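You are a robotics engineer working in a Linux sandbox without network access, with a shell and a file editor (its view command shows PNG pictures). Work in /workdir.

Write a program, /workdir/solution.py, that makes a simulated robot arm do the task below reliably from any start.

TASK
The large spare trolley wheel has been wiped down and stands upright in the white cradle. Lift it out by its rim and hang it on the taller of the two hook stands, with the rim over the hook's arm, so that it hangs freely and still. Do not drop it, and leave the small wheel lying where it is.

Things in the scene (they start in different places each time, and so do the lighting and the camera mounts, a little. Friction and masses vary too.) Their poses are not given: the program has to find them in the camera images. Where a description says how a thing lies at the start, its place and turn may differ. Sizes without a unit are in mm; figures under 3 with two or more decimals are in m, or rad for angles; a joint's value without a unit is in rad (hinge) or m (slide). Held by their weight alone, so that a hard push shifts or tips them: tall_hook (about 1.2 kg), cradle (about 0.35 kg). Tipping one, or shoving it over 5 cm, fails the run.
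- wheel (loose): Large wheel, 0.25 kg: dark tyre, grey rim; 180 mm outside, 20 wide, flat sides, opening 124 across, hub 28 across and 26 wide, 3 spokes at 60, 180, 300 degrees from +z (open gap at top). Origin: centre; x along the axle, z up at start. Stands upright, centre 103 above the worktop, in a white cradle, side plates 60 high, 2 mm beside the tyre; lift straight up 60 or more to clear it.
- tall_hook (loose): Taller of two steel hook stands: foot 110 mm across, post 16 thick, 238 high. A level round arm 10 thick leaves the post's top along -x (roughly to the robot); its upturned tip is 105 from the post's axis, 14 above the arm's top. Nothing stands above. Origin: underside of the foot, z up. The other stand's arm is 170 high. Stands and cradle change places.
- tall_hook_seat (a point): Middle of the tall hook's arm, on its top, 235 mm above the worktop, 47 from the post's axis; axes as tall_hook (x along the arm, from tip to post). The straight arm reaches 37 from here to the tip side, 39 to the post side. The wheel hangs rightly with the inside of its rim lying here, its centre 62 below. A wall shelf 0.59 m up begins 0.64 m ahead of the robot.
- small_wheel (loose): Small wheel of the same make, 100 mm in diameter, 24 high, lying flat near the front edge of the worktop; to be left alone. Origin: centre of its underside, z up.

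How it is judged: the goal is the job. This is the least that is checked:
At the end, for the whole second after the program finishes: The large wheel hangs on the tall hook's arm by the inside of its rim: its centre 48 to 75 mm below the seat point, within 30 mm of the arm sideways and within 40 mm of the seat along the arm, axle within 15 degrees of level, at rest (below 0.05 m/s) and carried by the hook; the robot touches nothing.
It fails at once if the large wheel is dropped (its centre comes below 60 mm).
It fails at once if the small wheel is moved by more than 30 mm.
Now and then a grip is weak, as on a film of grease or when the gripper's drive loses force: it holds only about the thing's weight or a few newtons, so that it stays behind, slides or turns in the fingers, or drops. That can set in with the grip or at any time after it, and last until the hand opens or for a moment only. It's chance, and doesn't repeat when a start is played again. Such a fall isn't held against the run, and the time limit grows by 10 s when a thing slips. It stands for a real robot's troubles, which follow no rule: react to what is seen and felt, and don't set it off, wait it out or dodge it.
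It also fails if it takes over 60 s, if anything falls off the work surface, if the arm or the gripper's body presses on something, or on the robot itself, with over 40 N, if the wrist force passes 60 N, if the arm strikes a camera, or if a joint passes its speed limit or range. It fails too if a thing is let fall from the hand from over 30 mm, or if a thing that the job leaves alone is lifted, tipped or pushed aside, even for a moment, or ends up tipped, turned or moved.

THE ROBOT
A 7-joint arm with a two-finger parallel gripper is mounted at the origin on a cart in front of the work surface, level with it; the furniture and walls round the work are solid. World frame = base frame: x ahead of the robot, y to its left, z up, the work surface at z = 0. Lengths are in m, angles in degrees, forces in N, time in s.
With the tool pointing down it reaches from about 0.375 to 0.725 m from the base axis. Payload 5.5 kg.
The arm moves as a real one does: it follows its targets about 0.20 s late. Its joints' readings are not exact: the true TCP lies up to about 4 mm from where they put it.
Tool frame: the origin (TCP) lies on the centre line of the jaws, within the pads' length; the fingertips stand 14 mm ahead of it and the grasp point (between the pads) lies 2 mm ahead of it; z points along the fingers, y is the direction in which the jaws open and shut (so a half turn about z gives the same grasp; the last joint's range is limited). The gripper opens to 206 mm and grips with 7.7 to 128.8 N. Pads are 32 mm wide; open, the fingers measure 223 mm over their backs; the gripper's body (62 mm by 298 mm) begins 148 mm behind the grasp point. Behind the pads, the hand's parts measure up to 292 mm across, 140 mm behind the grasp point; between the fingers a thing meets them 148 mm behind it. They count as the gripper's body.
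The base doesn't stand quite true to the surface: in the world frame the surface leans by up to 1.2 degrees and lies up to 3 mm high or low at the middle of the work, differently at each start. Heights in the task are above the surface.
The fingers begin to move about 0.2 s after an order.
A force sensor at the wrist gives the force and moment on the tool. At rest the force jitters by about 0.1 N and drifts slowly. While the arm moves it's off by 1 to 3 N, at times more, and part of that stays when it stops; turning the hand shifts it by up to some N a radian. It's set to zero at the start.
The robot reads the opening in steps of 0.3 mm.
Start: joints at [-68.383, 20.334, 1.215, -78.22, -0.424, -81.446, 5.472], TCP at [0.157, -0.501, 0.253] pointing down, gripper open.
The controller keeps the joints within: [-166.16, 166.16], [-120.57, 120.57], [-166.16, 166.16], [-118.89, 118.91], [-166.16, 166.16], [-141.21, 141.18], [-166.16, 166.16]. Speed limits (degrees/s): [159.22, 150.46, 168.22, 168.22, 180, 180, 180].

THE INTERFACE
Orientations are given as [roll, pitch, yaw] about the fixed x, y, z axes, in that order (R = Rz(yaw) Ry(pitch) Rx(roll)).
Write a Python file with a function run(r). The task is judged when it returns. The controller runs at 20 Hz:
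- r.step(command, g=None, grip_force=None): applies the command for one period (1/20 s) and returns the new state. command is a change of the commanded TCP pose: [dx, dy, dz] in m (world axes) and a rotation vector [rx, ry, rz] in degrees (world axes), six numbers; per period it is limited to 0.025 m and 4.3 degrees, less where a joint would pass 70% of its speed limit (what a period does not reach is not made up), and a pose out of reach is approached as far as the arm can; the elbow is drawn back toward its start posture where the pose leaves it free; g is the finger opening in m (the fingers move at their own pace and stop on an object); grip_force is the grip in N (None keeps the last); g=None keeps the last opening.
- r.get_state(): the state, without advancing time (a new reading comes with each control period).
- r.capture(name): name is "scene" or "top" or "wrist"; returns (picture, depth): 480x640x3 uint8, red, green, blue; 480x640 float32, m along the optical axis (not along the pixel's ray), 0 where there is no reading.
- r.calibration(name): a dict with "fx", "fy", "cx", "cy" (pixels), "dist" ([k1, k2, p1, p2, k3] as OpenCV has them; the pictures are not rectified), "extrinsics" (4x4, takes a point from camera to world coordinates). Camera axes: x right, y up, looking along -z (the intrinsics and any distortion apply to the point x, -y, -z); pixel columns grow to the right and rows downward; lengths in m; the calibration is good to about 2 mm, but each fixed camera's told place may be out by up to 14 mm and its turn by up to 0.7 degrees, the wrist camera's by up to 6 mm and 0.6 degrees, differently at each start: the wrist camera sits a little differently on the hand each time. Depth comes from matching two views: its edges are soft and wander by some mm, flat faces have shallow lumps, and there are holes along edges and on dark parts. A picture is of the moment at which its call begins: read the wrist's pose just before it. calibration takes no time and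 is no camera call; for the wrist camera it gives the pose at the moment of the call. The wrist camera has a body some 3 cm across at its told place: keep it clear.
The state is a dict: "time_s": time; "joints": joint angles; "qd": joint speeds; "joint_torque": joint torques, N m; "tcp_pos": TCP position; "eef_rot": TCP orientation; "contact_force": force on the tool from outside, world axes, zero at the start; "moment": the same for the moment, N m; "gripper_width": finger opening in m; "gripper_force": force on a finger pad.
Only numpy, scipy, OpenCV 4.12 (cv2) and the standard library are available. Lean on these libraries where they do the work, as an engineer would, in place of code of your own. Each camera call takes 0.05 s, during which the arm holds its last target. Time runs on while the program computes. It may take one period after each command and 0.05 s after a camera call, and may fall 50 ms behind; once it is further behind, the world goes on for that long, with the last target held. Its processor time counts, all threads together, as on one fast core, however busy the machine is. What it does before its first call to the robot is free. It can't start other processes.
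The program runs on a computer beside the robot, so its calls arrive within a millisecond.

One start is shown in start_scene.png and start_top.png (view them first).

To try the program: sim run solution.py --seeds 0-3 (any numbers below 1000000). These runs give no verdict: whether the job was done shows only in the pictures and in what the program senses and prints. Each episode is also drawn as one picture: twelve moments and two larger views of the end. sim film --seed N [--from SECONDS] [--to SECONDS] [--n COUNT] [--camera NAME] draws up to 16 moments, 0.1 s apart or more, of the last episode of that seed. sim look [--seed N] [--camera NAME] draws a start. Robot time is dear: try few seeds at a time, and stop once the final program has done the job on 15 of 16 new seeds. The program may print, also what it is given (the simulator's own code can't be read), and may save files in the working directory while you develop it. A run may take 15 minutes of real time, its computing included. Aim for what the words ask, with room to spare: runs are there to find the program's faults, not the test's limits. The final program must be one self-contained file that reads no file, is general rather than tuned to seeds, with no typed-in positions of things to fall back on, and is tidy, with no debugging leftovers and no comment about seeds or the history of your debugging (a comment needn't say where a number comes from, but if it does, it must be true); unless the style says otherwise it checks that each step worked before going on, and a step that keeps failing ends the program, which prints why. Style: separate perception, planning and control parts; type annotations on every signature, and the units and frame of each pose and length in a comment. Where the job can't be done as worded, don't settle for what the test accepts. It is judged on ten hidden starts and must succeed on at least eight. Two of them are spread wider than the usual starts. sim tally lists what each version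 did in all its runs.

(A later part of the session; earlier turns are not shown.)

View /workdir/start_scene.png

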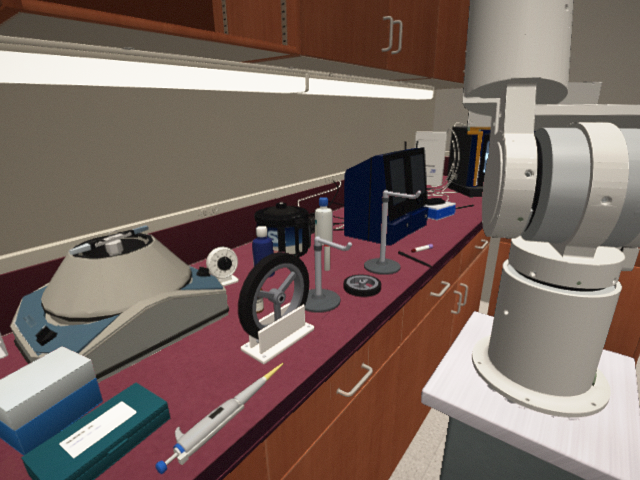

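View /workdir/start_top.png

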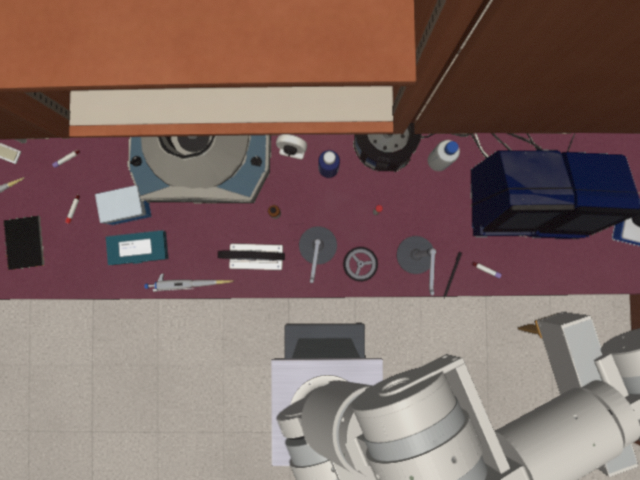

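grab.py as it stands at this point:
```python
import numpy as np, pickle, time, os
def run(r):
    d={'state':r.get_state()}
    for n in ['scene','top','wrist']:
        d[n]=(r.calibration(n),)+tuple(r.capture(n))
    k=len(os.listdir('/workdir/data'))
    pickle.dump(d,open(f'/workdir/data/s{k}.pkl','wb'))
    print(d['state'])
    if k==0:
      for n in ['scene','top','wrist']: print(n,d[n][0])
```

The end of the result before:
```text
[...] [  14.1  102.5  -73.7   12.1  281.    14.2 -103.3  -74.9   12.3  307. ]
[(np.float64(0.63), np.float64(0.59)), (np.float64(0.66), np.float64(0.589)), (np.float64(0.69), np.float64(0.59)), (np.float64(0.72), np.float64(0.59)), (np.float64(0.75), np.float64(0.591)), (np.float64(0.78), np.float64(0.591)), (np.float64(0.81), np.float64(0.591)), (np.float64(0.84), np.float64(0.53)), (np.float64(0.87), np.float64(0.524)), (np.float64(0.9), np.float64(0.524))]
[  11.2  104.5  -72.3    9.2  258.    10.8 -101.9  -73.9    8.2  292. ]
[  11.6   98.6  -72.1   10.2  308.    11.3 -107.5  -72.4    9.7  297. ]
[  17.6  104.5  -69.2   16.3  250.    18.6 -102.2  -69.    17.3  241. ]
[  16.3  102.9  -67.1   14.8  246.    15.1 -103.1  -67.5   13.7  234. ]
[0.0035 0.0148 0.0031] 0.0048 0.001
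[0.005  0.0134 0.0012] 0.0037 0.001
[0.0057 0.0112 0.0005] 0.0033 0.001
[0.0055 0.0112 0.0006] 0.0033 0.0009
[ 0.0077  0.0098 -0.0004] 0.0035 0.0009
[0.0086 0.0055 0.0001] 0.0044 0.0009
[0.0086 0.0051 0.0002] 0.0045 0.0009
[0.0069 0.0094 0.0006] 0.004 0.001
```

```bash
cd /workdir; cat > solution.py <<'E'
"""Lift the large wheel out of its cradle and hang it on the taller hook stand.

The fixed cameras give rough places, the wrist camera exact ones. The hand points
down throughout, pinches the top of the rim by its flat sides, threads the gap between
the upper spokes over the hook's tip and lowers the wheel until the hook is felt.

Units: m, s, N, and rad unless a name ends in _deg / _DEG.
Frames: "world" is the robot's base frame, "tool" the TCP frame. A "height" is
measured from the worktop. A "yaw" is a turn about world z, from world x.
"""
from __future__ import annotations

from dataclasses import dataclass
from typing import Any, Callable, Optional, Sequence

import cv2
import numpy as np
from scipy import ndimage
from scipy.optimize import least_squares
from scipy.spatial.transform import Rotation

Array = np.ndarray
State = dict[str, Any]

# Wheel and hook (m)
TYRE_RADIUS = 0.090
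RIM_INNER_RADIUS = 0.062
WHEEL_WIDTH = 0.020
CRADLED_CENTRE_HEIGHT = 0.103
SEAT_HEIGHT = 0.235
POST_TO_SEAT = 0.047
POST_TO_TIP = 0.105
POST_RADIUS = 0.008
ARM_RADIUS = 0.005
TIP_RISE = 0.014

# Hand (m, tool frame)
FINGERTIP_Z = 0.014
PAD_FRONT_X = 0.0133      # edge of the pads nearest the camera, as the depth shows it
PAD_REAR_Z = -0.071       # bright rear edge of the pads
HAND_HALF_LENGTH = 0.155  # along the jaws
HAND_TOP = 0.265          # the body and camera end this far behind the TCP

# Wall shelf (m, world frame)
SHELF_X = 0.64
SHELF_Z = 0.59

PERIOD = 0.05  # s
UP = np.array([0.0, 0.0, 1.0])


class TaskError(Exception):
    """A step failed in a way that ends the program."""


def heading(yaw: float) -> Array:
    """Level unit vector (world frame) at the given yaw."""
    return np.array([np.cos(yaw), np.sin(yaw), 0.0])


def wrap_axis(yaw: float) -> float:
    """The same undirected axis as a yaw within a quarter turn of world x."""
    return float((yaw + np.pi / 2) % np.pi - np.pi / 2)


def tool_rotation(state: State) -> Array:
    """3x3 rotation taking tool axes to world axes."""
    return Rotation.from_euler("xyz", state["eef_rot"], degrees=True).as_matrix()


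# --------------------------------------------------------------------------------------
# Perception
# --------------------------------------------------------------------------------------

@dataclass
class Cloud:
    points: Array   # Nx3, m, world frame
    colours: Array  # Nx3, red, green, blue


@dataclass
class Worktop:
    coefficients: Array  # world z = [x, y, 1] . coefficients, m

    def z(self, points: Array) -> Array:
        """World z (m) of the worktop under world points."""
        return points[..., :2] @ self.coefficients[:2] + self.coefficients[2]

    def height(self, points: Array) -> Array:
        """Height (m) of world points above the worktop."""
        return points[..., 2] - self.z(points)


@dataclass
class Wheel:
    centre: Array  # m, world frame
    yaw: float     # of the axle, pointing away from the robot


@dataclass
class Hook:
    seat: Array  # m, world frame: middle of the arm's top
    yaw: float   # of the arm, from tip to post


class Cameras:
    """Turns the robot's pictures into point clouds in the world frame."""

    def __init__(self, robot: Any) -> None:
        self.robot = robot
        self.rays: dict[str, Array] = {}
        self.wrist_shift = np.zeros(3)  # m, tool frame: corrects the wrist camera's mount

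    def cloud(self, name: str, stride: int = 1) -> Cloud:
        """Take a picture and return every stride-th pixel that has a depth."""
        state, calibration = self.robot.get_state(), self.robot.calibration(name)
        picture, depth = self.robot.capture(name)
        if name not in self.rays:
            self.rays[name] = pixel_rays(calibration, depth.shape)
        grid = np.s_[::stride, ::stride]
        valid = depth[grid] > 0
        pose = np.asarray(calibration["extrinsics"])
        points = (self.rays[name][grid][valid] * depth[grid][valid, None]) @ pose[:3, :3].T
        points += pose[:3, 3]
        if name == "wrist":
            points += tool_rotation(state) @ self.wrist_shift
        return Cloud(points, picture[grid][valid])


def pixel_rays(calibration: dict[str, Any], shape: tuple[int, ...]) -> Array:
    """For each pixel, the point (m, camera frame) that it sees at a depth of 1 m."""
    matrix = np.array([[calibration["fx"], 0.0, calibration["cx"]],
                       [0.0, calibration["fy"], calibration["cy"]], [0.0, 0.0, 1.0]])
    pixels = np.dstack(np.meshgrid(np.arange(shape[1]), np.arange(shape[0]))).astype(float)
    flat = cv2.undistortPoints(pixels.reshape(-1, 1, 2), matrix, np.asarray(calibration["dist"]))
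    flat = flat.reshape(*shape, 2)
    return np.dstack([flat[..., 0], -flat[..., 1], -np.ones(shape)])


def measure_mount_shift(cloud: Cloud, state: State) -> Optional[Array]:
    """Shift (m, tool frame) that puts the open pads, as seen, where they really are."""
    points = (cloud.points - state["tcp_pos"]) @ tool_rotation(state)
    x, y, z = points.T
    brightness = cloud.colours.min(axis=1)
    seen = []
    for side in (1.0, -1.0):
        pad = (np.abs(y - side * state["gripper_width"] / 2) < 0.014) & (np.abs(x) < 0.03)
        face = pad & (z > -0.055) & (z < -0.02)
        rear = pad & (z > -0.087) & (z < -0.058)
        if face.sum() < 200 or rear.sum() < 200:
            return None
        front = np.percentile(x[face], 95)
        strip = rear & (brightness > 0.85 * np.percentile(brightness[rear], 99))
        seen.append([front, np.median(y[face & (np.abs(x - front + PAD_FRONT_X) < 0.007)]),
                     np.median(z[strip])])
    shift = np.array([PAD_FRONT_X, 0.0, PAD_REAR_Z]) - np.mean(seen, axis=0)
    return shift if np.abs(shift).max() < 0.012 else None


def in_reach(points: Array) -> Array:
    """Mask of world points that lie over the part of the bench the arm can work on."""
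    radius = np.hypot(points[..., 0], points[..., 1])
    return (points[..., 0] > 0.25) & (radius > 0.33) & (radius < 0.76)


def fit_worktop(cloud: Cloud) -> Worktop:
    """The plane on which most of the low points lie."""
    points = cloud.points[::5]
    points = points[in_reach(points) & (np.abs(points[:, 2]) < 0.05)]
    if len(points) < 200:
        raise TaskError("the worktop is not in view")
    design = np.c_[points[:, :2], np.ones(len(points))]
    coefficients = np.array([0.0, 0.0, np.median(points[:, 2])])
    for tolerance in (0.02, 0.012, 0.008, 0.005, 0.004):
        near = np.abs(design @ coefficients - points[:, 2]) < tolerance
        coefficients = np.linalg.lstsq(design[near], points[near, 2], rcond=None)[0]
    return Worktop(coefficients)


class BenchMap:
    """A fixed camera's cloud sorted into a level grid over the bench."""

    CELL = 0.005                    # m
    CORNER = np.array([0.1, -0.8])  # m, world x and y of cell (0, 0)
    SHAPE = (160, 320)

    def __init__(self, cloud: Cloud) -> None:
        self.worktop = fit_worktop(cloud)
        cells = np.floor((cloud.points[:, :2] - self.CORNER) / self.CELL).astype(int)
        inside = ((cells >= 0) & (cells < self.SHAPE)).all(axis=1)
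        self.cells = cells[inside]
        self.heights = self.worktop.height(cloud.points[inside])
        self.brightness = cloud.colours[inside].max(axis=1)
        self.centres = (np.indices(self.SHAPE).transpose(1, 2, 0) + 0.5) * self.CELL + self.CORNER

    def occupied(self, low: float, high: float, brightest: int = 255) -> Array:
        """Grid of 1 where something is seen between two heights (m), else 0."""
        chosen = (self.heights > low) & (self.heights < high) & (self.brightness <= brightest)
        grid = np.zeros(self.SHAPE, np.float32)
        grid[tuple(self.cells[chosen].T)] = 1.0
        return grid


def spot_wheel(top: BenchMap) -> Optional[Wheel]:
    """Rough pose of the upright wheel: a dark, narrow ridge with free room on both sides."""
    ridge, tall = top.occupied(0.12, 0.215, brightest=80), top.occupied(0.10, 0.40)
    offsets = (np.indices((41, 41)).transpose(1, 2, 0) - 20) * top.CELL
    reachable = in_reach(top.centres)
    best_score, best = 0.25, None
    for yaw in np.radians(np.arange(-90, 90, 5)):
        across = np.abs(offsets @ heading(yaw)[:2])
        along = np.abs(offsets @ heading(yaw + np.pi / 2)[:2])
        core = ((across < 0.010) & (along < 0.08)).astype(np.float32)
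        flanks = ((across > 0.025) & (across < 0.05) & (along < 0.07)).astype(np.float32)
        score = cv2.filter2D(ridge, -1, core / core.sum())
        score = (score - 3 * cv2.filter2D(tall, -1, flanks / flanks.sum())) * reachable
        cell = np.unravel_index(score.argmax(), score.shape)
        if score[cell] > best_score:
            place = top.centres[cell]
            best_score = score[cell]
            best = Wheel(np.r_[place, CRADLED_CENTRE_HEIGHT], float(yaw))
    return best


def spot_hooks(top: BenchMap, scene: BenchMap, wheel: Wheel) -> list[Array]:
    """World x, y (m) of slender upright things, those most like the tall hook first."""
    solid = ndimage.binary_closing(top.occupied(0.07, 0.45), np.ones((3, 3)))
    bulky = ndimage.binary_opening(solid, np.ones((9, 9)))
    offsets = top.centres - wheel.centre[:2]
    on_wheel = ((np.abs(offsets @ heading(wheel.yaw)[:2]) < 0.04)
                & (np.linalg.norm(offsets, axis=2) < TYRE_RADIUS + 0.02))
    free = in_reach(top.centres) & ~on_wheel & (ndimage.distance_transform_edt(~bulky) > 7)
    post = [ndimage.gaussian_filter(view.occupied(0.08, 0.20) * free, 3) for view in (top, scene)]
    head = [ndimage.gaussian_filter(view.occupied(0.205, 0.265) * free, 3) for view in (top, scene)]
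    score = (sum(head) + 0.1 * sum(post)) * np.sqrt(sum(post))
    places = []
    while len(places) < 4 and score.max() > 0:
        places.append(top.centres[np.unravel_index(score.argmax(), score.shape)])
        score[np.linalg.norm(top.centres - places[-1], axis=2) < 0.09] = 0
    return places


def fit_hook(cloud: Cloud, near: Array) -> Optional[Hook]:
    """The tall hook in a wrist cloud taken above world x, y `near`; None if it isn't there."""
    worktop = fit_worktop(cloud)
    heights = worktop.height(cloud.points)
    level = (heights > SEAT_HEIGHT - 0.014) & (heights < SEAT_HEIGHT + TIP_RISE + 0.01)
    points = cloud.points[level & (np.linalg.norm(cloud.points[:, :2] - near, axis=1) < 0.16)]
    if len(points) < 150:
        return None
    cells = ((points[:, :2] - points[:, :2].min(axis=0)) / 0.004).astype(int)
    grid = np.zeros(cells.max(axis=0) + 1, bool)
    grid[tuple(cells.T)] = True
    labels = ndimage.label(ndimage.binary_dilation(grid, np.ones((3, 3))))[0][tuple(cells.T)]
    for label in np.argsort(-np.bincount(labels))[:3]:
        rod = points[labels == label]
        if len(rod) < 150:
            break
        line = cv2.fitLine(rod[:, :2].astype(np.float32), cv2.DIST_HUBER, 0.004, 1e-4, 1e-4).ravel()
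        yaw = wrap_axis(np.arctan2(line[1], line[0]))
        offsets = rod - np.r_[line[2:], 0.0]
        along, across = offsets @ heading(yaw), offsets @ heading(yaw + np.pi / 2)
        tip_end, post_end = np.percentile(along, [0.5, 99.5])
        if abs(post_end - tip_end - POST_TO_TIP - POST_RADIUS) > 0.018 or across.std() > 0.006:
            continue
        post = (tip_end + post_end + POST_TO_TIP - POST_RADIUS + ARM_RADIUS) / 2
        straight = np.abs(along - post + POST_TO_SEAT) < 0.025
        if straight.sum() < 30:
            continue
        seat = np.r_[line[2:], np.percentile(rod[straight, 2], 80)]
        return Hook(seat + (post - POST_TO_SEAT) * heading(yaw), yaw)
    return None


def fit_wheel(cloud: Cloud, guess: Wheel, slack: float) -> Optional[Wheel]:
    """Fit the tread, seen from above, of an upright wheel within `slack` (m) of a guess."""
    offsets = cloud.points - guess.centre
    red, _, blue = cloud.colours.astype(int).T
    near = ((np.linalg.norm(offsets, axis=1) < TYRE_RADIUS + slack + 0.005)
            & (np.abs(offsets @ heading(guess.yaw)) < WHEEL_WIDTH / 2 + slack)
            & (offsets[:, 2] > 0.025 - slack / 2))
    points = cloud.points[near & (cloud.colours.max(axis=1) < 90) & (red - blue < 22)]
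    points = points[::max(1, len(points) // 1500)]
    if len(points) < 60:
        return None

    def misfit(pose: Array, tread: Array) -> Array:
        """Each point's distance (m) from the tread's radius, then from its middle plane."""
        offset = tread - pose[:3]
        radius = np.hypot(offset @ heading(pose[3] + np.pi / 2), offset[:, 2])
        return np.r_[radius - TYRE_RADIUS, 0.15 * offset @ heading(pose[3])]

    pose, tread = np.r_[guess.centre, guess.yaw], points
    for tolerance in (0.006, 0.003, 0.003):
        pose = least_squares(misfit, pose, loss="soft_l1", f_scale=0.002, args=(tread,),
                             x_scale=[1, 1, 1, 10], max_nfev=15).x
        radial, axial = np.abs(misfit(pose, points)).reshape(2, -1)
        tread = points[(radial < tolerance) & (axial < 0.15 * 0.8 * WHEEL_WIDTH)]
        if len(tread) < max(50, 0.4 * len(points)):
            return None
    if np.ptp(tread @ heading(pose[3] + np.pi / 2)) < 0.04:
        return None
    return Wheel(pose[:3], wrap_axis(pose[3]))


# --------------------------------------------------------------------------------------
# Planning
# --------------------------------------------------------------------------------------

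LOOK_Z = 0.31           # m, world: TCP level at which the fingertips clear everything handled
GRASP_DEPTH = 0.024     # m of rim between the pads; the fingertips stay off the hook
LIFT_OUT = 0.080        # m straight up, out of the cradle
THREAD_RISE = 0.025     # m of the rim above the hook's arm: centres the hook in the gap
TIP_STANDOFF = 0.028    # m from the hook's tip to the wheel's middle plane before threading
CARRY_MARGIN = 0.025    # m under the carried wheel
CAMERA_XY = np.array([0.074, -0.016])  # m, tool frame: place of the wrist camera


@dataclass
class Pose:
    """The hand pointing straight down."""
    position: Array  # m, world frame: the TCP
    yaw: float       # of the tool's x axis

    def rotation(self) -> Array:
        """3x3 rotation taking tool axes to world axes."""
        return Rotation.from_euler("xyz", [np.pi, 0.0, self.yaw]).as_matrix()

    def moved(self, offset: Array) -> Pose:
        """The pose shifted by an offset (m, world frame)."""
        return Pose(self.position + offset, self.yaw)

    def at_z(self, z: float) -> Pose:
        """The pose at another world z (m), drawn back where the hand would meet the shelf."""
        x, y = self.position[:2]
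        if z + HAND_TOP > SHELF_Z - 0.01:
            x = min(x, SHELF_X - HAND_HALF_LENGTH - 0.025)
        return Pose(np.array([x, y, z]), self.yaw)


def choose_hand_turn(axes: Sequence[tuple[Array, float]]) -> float:
    """Hand yaw minus axle yaw, a quarter turn either way, that suits the last joint's range.

    `axes` holds a world place (m) and an axle yaw for each pose the hand must take.
    """
    twists = [np.arctan2(place[1], place[0]) - yaw for place, yaw in axes]
    return -np.pi / 2 if max(twists) < max(np.radians(55), -min(twists)) else np.pi / 2


def look_pose(target: Array, yaw: float, z: float = LOOK_Z) -> Pose:
    """Pose at world z (m) that puts the wrist camera above world x, y `target` (m)."""
    pose = Pose(np.r_[target[:2], z], yaw)
    return pose.moved(-pose.rotation()[:, :2] @ CAMERA_XY)


def grasp_pose(wheel: Wheel, hand_turn: float) -> Pose:
    """Pose with the pads on either side of the top of the rim."""
    return Pose(wheel.centre + (TYRE_RADIUS - GRASP_DEPTH + FINGERTIP_Z) * UP,
                wheel.yaw + hand_turn)


def hang_pose(hook: Hook, hand_turn: float, held: Array) -> Pose:
    """Pose that seats a wheel whose centre is at `held` (m, tool frame)."""
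    pose = Pose(hook.seat - RIM_INNER_RADIUS * UP, hook.yaw + hand_turn)
    return pose.moved(-pose.rotation() @ held)


def entry_pose(hook: Hook, seated: Pose) -> Pose:
    """Pose before the hook's tip, from which the wheel is threaded on."""
    standoff = POST_TO_TIP - POST_TO_SEAT + TIP_STANDOFF
    return seated.moved(THREAD_RISE * UP - standoff * heading(hook.yaw))


def carry_path(lifted: Pose, entry: Pose, hook: Hook, held: Array) -> list[Pose]:
    """From above the cradle, over both stands and down before the hook's tip."""
    z = hook.seat[2] + TIP_RISE + CARRY_MARGIN + TYRE_RADIUS + held[2]
    over = lifted.at_z(z)
    return [over.at_z(max(lifted.position[2], 0.29)), over, entry.at_z(z),
            entry.at_z(z).at_z(entry.position[2] + 0.03), entry]


def time_path(poses: Sequence[Pose], speed: float, ramp: float) -> Array:
    """World x, y, z (m) and yaw for each period along straight legs with rounded corners.

    `speed` is in m/s; a change of velocity is spread over `ramp` s.
    """
    knots = np.array([[*pose.position, pose.yaw] for pose in poses])
    legs = np.diff(knots, axis=0)
    durations = np.maximum(np.linalg.norm(legs[:, :3], axis=1) / speed,
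                           np.abs(legs[:, 3]) / np.radians(60))
    times = np.r_[0.0, np.cumsum(durations + 1e-6)]
    width = max(1, round(ramp / PERIOD))
    clock = np.arange(2 - width, np.ceil(times[-1] / PERIOD) + width) * PERIOD
    return np.column_stack([np.convolve(np.interp(clock, times, column), np.ones(width) / width,
                                        "valid") for column in knots.T])


# --------------------------------------------------------------------------------------
# Control
# --------------------------------------------------------------------------------------

TRAVEL_SPEED = 0.30    # m/s
CLOSE_SPEED = 0.10     # m/s, next to things
TOUCH_SPEED = 0.012    # m/s, feeling for the hook
BUMP_FORCE = 12.0      # N: a move that meets this much is stopped
TOUCH_FORCE = 1.8      # N, most of the wheel's weight
GRIP_FORCE = 60.0      # N
APPROACH_WIDTH = 0.050  # m
RELEASE_WIDTH = 0.038   # m: keeps the fingers off the post


class Arm:
    """Moves the hand and keeps track of the commanded pose."""

    def __init__(self, robot: Any) -> None:
        self.robot = robot
        self.state: State = robot.get_state()
        self.target = self.measured()

    def measured(self) -> Pose:
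        """The pose that the joints report."""
        return Pose(np.array(self.state["tcp_pos"]), float(np.radians(self.state["eef_rot"][2])))

    def command(self, position: Array, yaw: float) -> None:
        """Command a world position (m) and a yaw for one period."""
        change = np.r_[position - self.target.position, 0.0, 0.0, np.degrees(yaw - self.target.yaw)]
        self.state = self.robot.step(change)
        self.target = Pose(np.array(position), yaw)

    def wait(self, seconds: float) -> None:
        """Hold the commanded pose."""
        for _ in range(round(seconds / PERIOD)):
            self.command(self.target.position, self.target.yaw)

    def settle(self) -> None:
        """Hold the commanded pose until the arm has come to rest."""
        self.wait(0.25)
        for _ in range(20):
            if np.abs(self.state["qd"]).max() < 0.6:
                return
            self.wait(PERIOD)

    def move(self, poses: Sequence[Pose], speed: float, ramp: float = 0.4,
             limit: float = BUMP_FORCE, watch: Optional[Callable[[], bool]] = None) -> bool:
        """Follow poses at `speed` (m/s); False if stopped by `limit` (N) or by `watch`."""
        rest = np.array(self.state["contact_force"])
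        path = time_path([self.target, *poses], speed, ramp)
        for sample in np.r_[path, np.repeat(path[-1:], 4, axis=0)]:
            self.command(sample[:3], sample[3])
            if np.linalg.norm(self.state["contact_force"] - rest) > limit or (watch and not watch()):
                self.halt()
                return False
        return True

    def halt(self) -> None:
        """Take the command back to where the arm is now."""
        here = self.measured()
        for sample in time_path([self.target, here], 0.45, PERIOD):
            self.command(sample[:3], sample[3])
        self.settle()

    def trim(self, goal: Pose) -> None:
        """Remove what error is left after a move to `goal`."""
        self.settle()
        for _ in range(3):
            error = goal.position - self.measured().position
            if np.linalg.norm(error) < 0.0012:
                return
            self.move([Pose(self.target.position + error, self.target.yaw)], CLOSE_SPEED, PERIOD)
            self.target = Pose(goal.position.copy(), self.target.yaw)
            self.settle()
        if np.linalg.norm(goal.position - self.measured().position) > 0.005:
            raise TaskError(f"the arm cannot reach {goal.position.round(3)}")

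    def force_z(self, periods: int = 4) -> float:
        """Mean upward force (N, world frame) on the hand over a few periods at rest."""
        readings = []
        for _ in range(periods):
            self.wait(PERIOD)
            readings.append(self.state["contact_force"][2])
        return float(np.mean(readings))

    def set_fingers(self, width: float, force: Optional[float] = None) -> None:
        """Order an opening (m) and a grip (N) without waiting."""
        self.state = self.robot.step(np.zeros(6), g=width, grip_force=force)

    def await_fingers(self) -> float:
        """Wait until the fingers have stopped and return the opening (m)."""
        self.wait(0.3)
        for _ in range(30):
            before = self.state["gripper_width"]
            self.wait(0.1)
            if abs(self.state["gripper_width"] - before) < 0.0005:
                break
        return float(self.state["gripper_width"])


# --------------------------------------------------------------------------------------
# Task
# --------------------------------------------------------------------------------------

ATTEMPTS = 4


class Job:
    """The steps of the task, each checked before the next."""

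    def __init__(self, robot: Any) -> None:
        self.arm = Arm(robot)
        self.cameras = Cameras(robot)
        self.hand_turn = -np.pi / 2

    def log(self, message: str) -> None:
        """Print a line of progress."""
        print(f"[{self.arm.state['time_s']:5.1f} s] {message}")

    def travel(self, poses: Sequence[Pose]) -> None:
        """Move through free space and come to rest."""
        if not self.arm.move(poses, TRAVEL_SPEED):
            raise TaskError("the hand met something in what should be free space")
        self.arm.settle()

    def calibrate_wrist(self) -> None:
        """Correct the wrist camera's mount from its view of the open fingers."""
        for _ in range(ATTEMPTS):
            shift = measure_mount_shift(self.cameras.cloud("wrist"), self.arm.state)
            if shift is not None:
                self.cameras.wrist_shift = shift
                self.log(f"wrist camera shift {shift.round(4)}")
                return
        raise TaskError("the wrist camera does not show the fingers")

    def survey(self) -> tuple[Wheel, list[Array]]:
        """Rough wheel pose and places to look for the tall hook, from the fixed cameras."""
        for _ in range(ATTEMPTS):
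            top, scene = (BenchMap(self.cameras.cloud(name)) for name in ("top", "scene"))
            wheel = spot_wheel(top)
            places = spot_hooks(top, scene, wheel) if wheel else []
            if places:
                return wheel, places
        raise TaskError("the fixed cameras do not show the wheel and a hook stand")

    def find_hook(self, places: Sequence[Array]) -> Hook:
        """Look down on each likely place until the tall hook is measured."""
        for place in places:
            target, yaw = place - [POST_TO_SEAT / 2, 0.0], 0.0
            for _ in range(3):
                self.travel([self.arm.target.at_z(LOOK_Z), look_pose(target, yaw + self.hand_turn)])
                hook = fit_hook(self.cameras.cloud("wrist"), target)
                if hook is None:
                    break
                if np.linalg.norm(hook.seat[:2] - target) < 0.04:
                    self.log(f"hook seat {hook.seat.round(4)}, yaw {np.degrees(hook.yaw):.1f} deg")
                    return hook
                target, yaw = hook.seat[:2], hook.yaw
        raise TaskError("no tall hook at any of the likely places")

    def find_wheel(self, guess: Wheel) -> Optional[Wheel]:
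        """Look down on an upright wheel near the guess and measure it."""
        for _ in range(3):
            z = max(LOOK_Z - 0.02, guess.centre[2] + TYRE_RADIUS + 0.045)
            view = look_pose(guess.centre, guess.yaw + self.hand_turn, z)
            self.travel([self.arm.target.at_z(max(z, min(self.arm.target.position[2], LOOK_Z))), view])
            wheel = fit_wheel(self.cameras.cloud("wrist"), guess, 0.035)
            if wheel is None:
                continue
            if abs((wheel.centre - guess.centre) @ heading(wheel.yaw)) < 0.02:
                self.log(f"wheel centre {wheel.centre.round(4)}, yaw {np.degrees(wheel.yaw):.1f} deg")
                return wheel
            guess = wheel
        return None

    def wheel_in_hand(self) -> Optional[Array]:
        """Centre (m, tool frame) of the wheel between the fingers; None if there is none."""
        if self.arm.state["gripper_width"] < 0.7 * WHEEL_WIDTH:
            return None
        hand = self.arm.measured()
        nominal = hand.position - (TYRE_RADIUS - GRASP_DEPTH + FINGERTIP_Z) * UP
        guess = Wheel(nominal, hand.yaw - self.hand_turn)
        rotation = tool_rotation(self.arm.state)
        wheel = fit_wheel(self.cameras.cloud("wrist", 2), guess, 0.025)
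        if wheel is None:
            return None
        held = (wheel.centre - hand.position) @ rotation
        self.log(f"held {held.round(4)} yaw {np.degrees(wheel.yaw-guess.yaw):.1f}")
        return held * [1.0, 0.0, 1.0]

    def holding(self) -> bool:
        """Whether the fingers are still kept apart by the wheel."""
        return self.arm.state["gripper_width"] > 0.7 * WHEEL_WIDTH

    def let_go(self) -> None:
        """Open the fingers and raise them clear of the wheel."""
        self.arm.set_fingers(RELEASE_WIDTH)
        self.arm.await_fingers()
        self.arm.move([self.arm.target.moved(0.05 * UP)], CLOSE_SPEED)

    def pick(self, wheel: Wheel) -> Optional[Array]:
        """Grip the rim and lift the wheel out; returns its centre (m, tool frame) if held."""
        grasp = grasp_pose(wheel, self.hand_turn)
        self.arm.set_fingers(APPROACH_WIDTH)
        self.travel([grasp.at_z(self.arm.target.position[2]), grasp.moved((GRASP_DEPTH + 0.015) * UP)])
        if not self.arm.move([grasp], CLOSE_SPEED, limit=6.0):
            return None
        self.arm.trim(grasp)
        self.arm.set_fingers(0.0, GRIP_FORCE)
        if abs(self.arm.await_fingers() - WHEEL_WIDTH) > 0.004:
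            return None
        if not self.arm.move([self.arm.target.moved(LIFT_OUT * UP)], 1.5 * CLOSE_SPEED,
                             watch=self.holding):
            return None
        return self.wheel_in_hand()

    def hang(self, hook: Hook, held: Array) -> bool:
        """Carry the held wheel to the hook and lower it until the hook bears it."""
        entry = entry_pose(hook, hang_pose(hook, self.hand_turn, held))
        if not self.arm.move(carry_path(self.arm.target, entry, hook, held), TRAVEL_SPEED,
                             watch=self.holding):
            return False
        self.arm.settle()
        held = self.wheel_in_hand()
        if held is None:
            return False
        seated = hang_pose(hook, self.hand_turn, held)
        above = seated.moved(THREAD_RISE * UP)
        if not self.arm.move([entry_pose(hook, seated), above, seated.moved(0.008 * UP)],
                             CLOSE_SPEED, 0.25, 5.0, self.holding):
            return False
        self.arm.trim(seated.moved(0.008 * UP))
        free = self.arm.force_z()
        missed = self.arm.move([self.arm.target.moved(-0.018 * UP)], TOUCH_SPEED, PERIOD,
                               watch=lambda: self.arm.state["contact_force"][2] - free < TOUCH_FORCE)
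        self.log(f"touch {not missed} {(self.arm.measured().position - seated.position).round(4)} {self.arm.force_z()-free:.1f}")
        return not missed

    def hangs_still(self, hook: Hook) -> bool:
        """Watch the released wheel until it is at rest, and check its place on the hook."""
        wheel = self.find_wheel(Wheel(hook.seat - RIM_INNER_RADIUS * UP, hook.yaw))
        if wheel is None:
            return False
        track = []
        for _ in range(8):
            w = fit_wheel(self.cameras.cloud("wrist", 2), wheel, 0.02)
            self.arm.wait(PERIOD)
            track.append(w.centre)
        offset = Rotation.from_euler("z", -hook.yaw).apply(np.mean(track, axis=0) - hook.seat)
        self.log(f"offset {offset.round(4)} swing {np.ptp(track, axis=0).round(4)}")
        return bool((np.abs(offset + RIM_INNER_RADIUS * UP) < [0.03, 0.015, 0.01]).all())

    def perform(self) -> None:
        """Do the whole task."""
        self.calibrate_wrist()
        wheel, places = self.survey()
        self.hand_turn = choose_hand_turn([(wheel.centre, wheel.yaw), (places[0], 0.0)])
        self.arm.set_fingers(APPROACH_WIDTH)
        hook = self.find_hook(places)
        for _ in range(ATTEMPTS):
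            wheel = self.find_wheel(wheel)
            if wheel is None:
                raise TaskError("the wheel is not standing where it was")
            held = self.pick(wheel)
            if held is None:
                self.log("the wheel did not come with the hand")
                self.let_go()
                continue
            if not self.hang(hook, held):
                raise TaskError("hang failed")
            self.let_go()
            if self.hangs_still(hook):
                self.log("the wheel hangs on the tall hook")
                return
            raise TaskError("not hanging")
        raise TaskError("the wheel could not be hung")


def run(r: Any) -> None:
    """Entry point: hang the wheel, or print why that failed."""
    try:
        Job(r).perform()
    except TaskError as error:
        print(f"Stopped: {error}")
E
cat > t1.py <<'E'
import pickle,numpy as np,time,solution as S
class R:
    def __init__(s,d):s.d=d
    def get_state(s):return s.d['state']
    def calibration(s,n):return s.d[n][0]
    def capture(s,n):return s.d[n][1:]
for k in range(6):
    d=pickle.load(open(f'data/s{k}.pkl','rb'));t=time.process_time();j=S.Job(R(d));j.calibrate_wrist();w,p=j.survey();print(w,np.round(p,3).tolist(),time.process_time()-t)
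top,log,shots=pickle.load(open('ex.pkl','rb'))
for s,c,im,dep in shots:
    cl=S.Cameras(R({'state':s,'wrist':(c,im,dep)})).cloud('wrist');t=time.process_time()
    print(S.fit_wheel(cl,S.Wheel(np.array([.52,.1,.103]),.35),.035),time.process_time()-t)
E
python3 t1.py
cat > rec.py <<'E'

_run=run
def run(r):
    import pickle,os,time
    class P:
        def __init__(s):s.log=[];s.shots=[]
        def step(s,c,g=None,grip_force=None):
            st=r.step(c,g=g,grip_force=grip_force);s.log.append((st,np.array(c),g));return st
        def get_state(s):return r.get_state()
        def calibration(s,n):return r.calibration(n)
        def capture(s,n):
            st,c=r.get_state(),r.calibration(n);o=r.capture(n);s.shots.append((n,st,c)+tuple(o));return o
    p=P()
    try:_run(p)
    finally:
        f='/workdir/rec/%d.pkl'%(time.time()*1000%1e8);pickle.dump((p.log,p.shots),open(f,'wb'));print(f,'max|j|',np.abs([l[0]['joints'] for l in p.log]).max(0).round())
E
mkdir -p rec
```

```text
[  0.0 s] wrist camera shift [ 0.004  -0.0011 -0.0013]
Wheel(centre=array([0.4325, 0.2075, 0.103 ]), yaw=-0.5235987755982988) [[0.548, -0.037], [0.532, -0.238], [0.742, 0.088], [0.688, -0.298]] 1.380785797
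[  0.0 s] wrist camera shift [-0.0008  0.0004  0.0033]
Wheel(centre=array([ 0.5225, -0.0475,  0.103 ]), yaw=0.2617993877991494) [[0.408, -0.238], [0.698, -0.018], [0.738, 0.097], [0.503, 0.272]] 1.24077203
[  0.0 s] wrist camera shift [ 0.0023 -0.0013  0.0021]
Wheel(centre=array([0.5025, 0.1075, 0.103 ]), yaw=0.3490658503988659) [[0.483, 0.268], [0.692, -0.013], [0.508, -0.268], [0.262, -0.503]] 1.2043767360000004
[  0.0 s] wrist camera shift [0.0019 0.0045 0.0011]
Wheel(centre=array([0.4325, 0.1425, 0.103 ]), yaw=0.2617993877991494) [[0.692, 0.002], [0.432, -0.258], [0.742, 0.097], [0.503, 0.282]] 1.3239055429999995
[  0.0 s] wrist camera shift [-0.0048 -0.0013 -0.002 ]
Wheel(centre=array([ 0.4575, -0.2075,  0.103 ]), yaw=-0.08726646259971647) [[0.513, 0.242], [0.698, -0.003], [0.747, 0.088], [0.422, 0.258]] 1.3274782250000001
[  0.0 s] wrist camera shift [-0.0024  0.0002 -0.0038]
Wheel(centre=array([0.4975, 0.3375, 0.103 ]), yaw=-0.3490658503988659) [[0.488, -0.037], [0.742, 0.097], [0.572, -0.292], [0.532, 0.278]] 1.3031691620000005
None 0.10732718500000082
None 0.11097849899999979
Wheel(centre=array([0.49674599, 0.10568158, 0.10687278]), yaw=0.39622639360550616) 0.23482153199999978
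Wheel(centre=array([0.49606126, 0.10662998, 0.10740101]), yaw=0.36518891460941383) 0.17832162399999874
Wheel(centre=array([0.49960492, 0.106128  , 0.10692226]), yaw=0.39664781733030274) 0.17038029200000082
Wheel(centre=array([0.50105187, 0.10549083, 0.10725065]), yaw=0.3825435608483274) 0.17748415900000047
Wheel(centre=array([0.50124489, 0.10502781, 0.10726414]), yaw=0.379964723723043) 0.1874672129999997
Wheel(centre=array([0.49895432, 0.10574887, 0.10719362]), yaw=0.37885420091767497) 0.19124175000000143
```

```bash
cd /workdir; python3 - <<'E'
s=open('solution.py').read()
a=s.index('def spot_hooks');b=s.index('def fit_hook')
s=s[:a]+'''def spot_hooks(top: BenchMap, scene: BenchMap, wheel: Wheel) -> list[Array]:
    """World x, y (m) of posts on round grey feet, those most like the tall hook first."""
    radius = np.hypot(*(np.indices((37, 37)) - 18)) * top.CELL
    disc = (radius < FOOT_RADIUS - 0.005).astype(np.float32)
    ring = ((radius > FOOT_RADIUS + 0.01) & (radius < FOOT_RADIUS + 0.03)).astype(np.float32)
    grey = top.occupied(-0.015, 0.035, top.unlike_worktop)
    foot = cv2.filter2D(grey, -1, disc / disc.sum() - 0.5 * ring / ring.sum())
    offsets = top.centres - wheel.centre[:2]
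    on_wheel = ((np.abs(offsets @ heading(wheel.yaw)[:2]) < 0.04)
                & (np.linalg.norm(offsets, axis=2) < TYRE_RADIUS + 0.02))
    free = in_reach(top.centres) & ~on_wheel
    post, head = (sum(ndimage.gaussian_filter(view.occupied(low, high) * free, 4)
                      for view in (top, scene)) for low, high in ((0.08, 0.20), (0.205, 0.265)))
    score = np.clip(foot - 0.25, 0, None) * free * np.minimum(post, 0.05) * (0.01 + head)
    places = []
    while len(places) < 3 and score.max() > 0:
        places.append(top.centres[np.unravel_index(score.argmax(), score.shape)])
        print(score.max().round(5),foot.flat[score.argmax()].round(2),end='; ')
        score[np.linalg.norm(top.centres - places[-1], axis=2) < 0.09] = 0
    return places


'''+s[b:]
s=s.replace('''        self.brightness = cloud.colours[inside].max(axis=1)
''','''        colours = cloud.colours[inside].astype(np.float32) + 1
        self.dark = colours.max(axis=1) < 80
        redness = colours[:, 0] / colours[:, 1]
        bench = (np.abs(self.heights) < 0.01) & in_reach(cloud.points[inside])
        self.unlike_worktop = redness < 0.72 * np.median(redness[bench])
''')
s=s.replace('''high: float, brightest: int = 255) -> Array:
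        """Grid of 1 where something is seen between two heights (m), else 0."""
        chosen = (self.heights > low) & (self.heights < high) & (self.brightness <= brightest)''','''high: float, among: Array | bool = True) -> Array:
        """Grid of 1 where a point of the mask `among` lies between two heights (m), else 0."""
        chosen = (self.heights > low) & (self.heights < high) & among''')
s=s.replace("0.215, brightest=80)","0.215, top.dark)").replace("POST_RADIUS = 0.008\n","POST_RADIUS = 0.008\nFOOT_RADIUS = 0.055\n")
open('solution.py','w').write(s)
E
OMP_NUM_THREADS=1 python3 t1.py
```

```text
[  0.0 s] wrist camera shift [ 0.004  -0.0011 -0.0013]
0.00423 0.67; 0.00025 0.75; 1e-05 0.46; Wheel(centre=array([0.4325, 0.2075, 0.103 ]), yaw=-0.5235987755982988) [[0.552, -0.037], [0.548, -0.228], [0.518, 0.512]] 0.6662244599999999
[  0.0 s] wrist camera shift [-0.0008  0.0004  0.0033]
0.00688 0.82; 0.00028 0.8; 1e-05 0.34; Wheel(centre=array([ 0.5225, -0.0475,  0.103 ]), yaw=0.2617993877991494) [[0.408, -0.238], [0.508, 0.258], [0.522, 0.502]] 0.45543117999999994
[  0.0 s] wrist camera shift [ 0.0023 -0.0013  0.0021]
0.00856 0.79; 0.00027 0.78; 1e-05 0.36; Wheel(centre=array([0.5025, 0.1075, 0.103 ]), yaw=0.3490658503988659) [[0.483, 0.272], [0.518, -0.243], [0.518, 0.508]] 0.45551801700000016
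[  0.0 s] wrist camera shift [0.0019 0.0045 0.0011]
0.00279 0.78; 0.00026 0.76; 0.0 0.27; Wheel(centre=array([0.4325, 0.1425, 0.103 ]), yaw=0.2617993877991494) [[0.418, -0.233], [0.493, 0.302], [0.518, 0.518]] 0.44515602199999993
[  0.0 s] wrist camera shift [-0.0048 -0.0013 -0.002 ]
0.01024 0.76; 0.00025 0.75; 0.0 0.32; Wheel(centre=array([ 0.4575, -0.2075,  0.103 ]), yaw=-0.08726646259971647) [[0.503, 0.238], [0.572, -0.023], [0.438, 0.037]] 0.4473470700000002
[  0.0 s] wrist camera shift [-0.0024  0.0002 -0.0038]
0.00412 0.72; 0.00027 0.8; 0.0 0.35; Wheel(centre=array([0.4975, 0.3375, 0.103 ]), yaw=-0.3490658503988659) [[0.478, -0.032], [0.552, -0.268], [0.508, 0.522]] 0.44810410099999975
None 0.024755224000000187
None 0.02432420600000018
Wheel(centre=array([0.49674599, 0.10568158, 0.10687278]), yaw=0.39622639360550616) 0.04355651500000013
Wheel(centre=array([0.49606126, 0.10662998, 0.10740101]), yaw=0.36518891460941383) 0.04226496199999996
Wheel(centre=array([0.49960492, 0.106128  , 0.10692226]), yaw=0.39664781733030274) 0.048963427999999976
Wheel(centre=array([0.50105187, 0.10549083, 0.10725065]), yaw=0.3825435608483274) 0.04986917000000002
Wheel(centre=array([0.50124489, 0.10502781, 0.10726414]), yaw=0.379964723723043) 0.04936634899999959
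Wheel(centre=array([0.49895432, 0.10574887, 0.10719362]), yaw=0.37885420091767497) 0.053832727000000524
```

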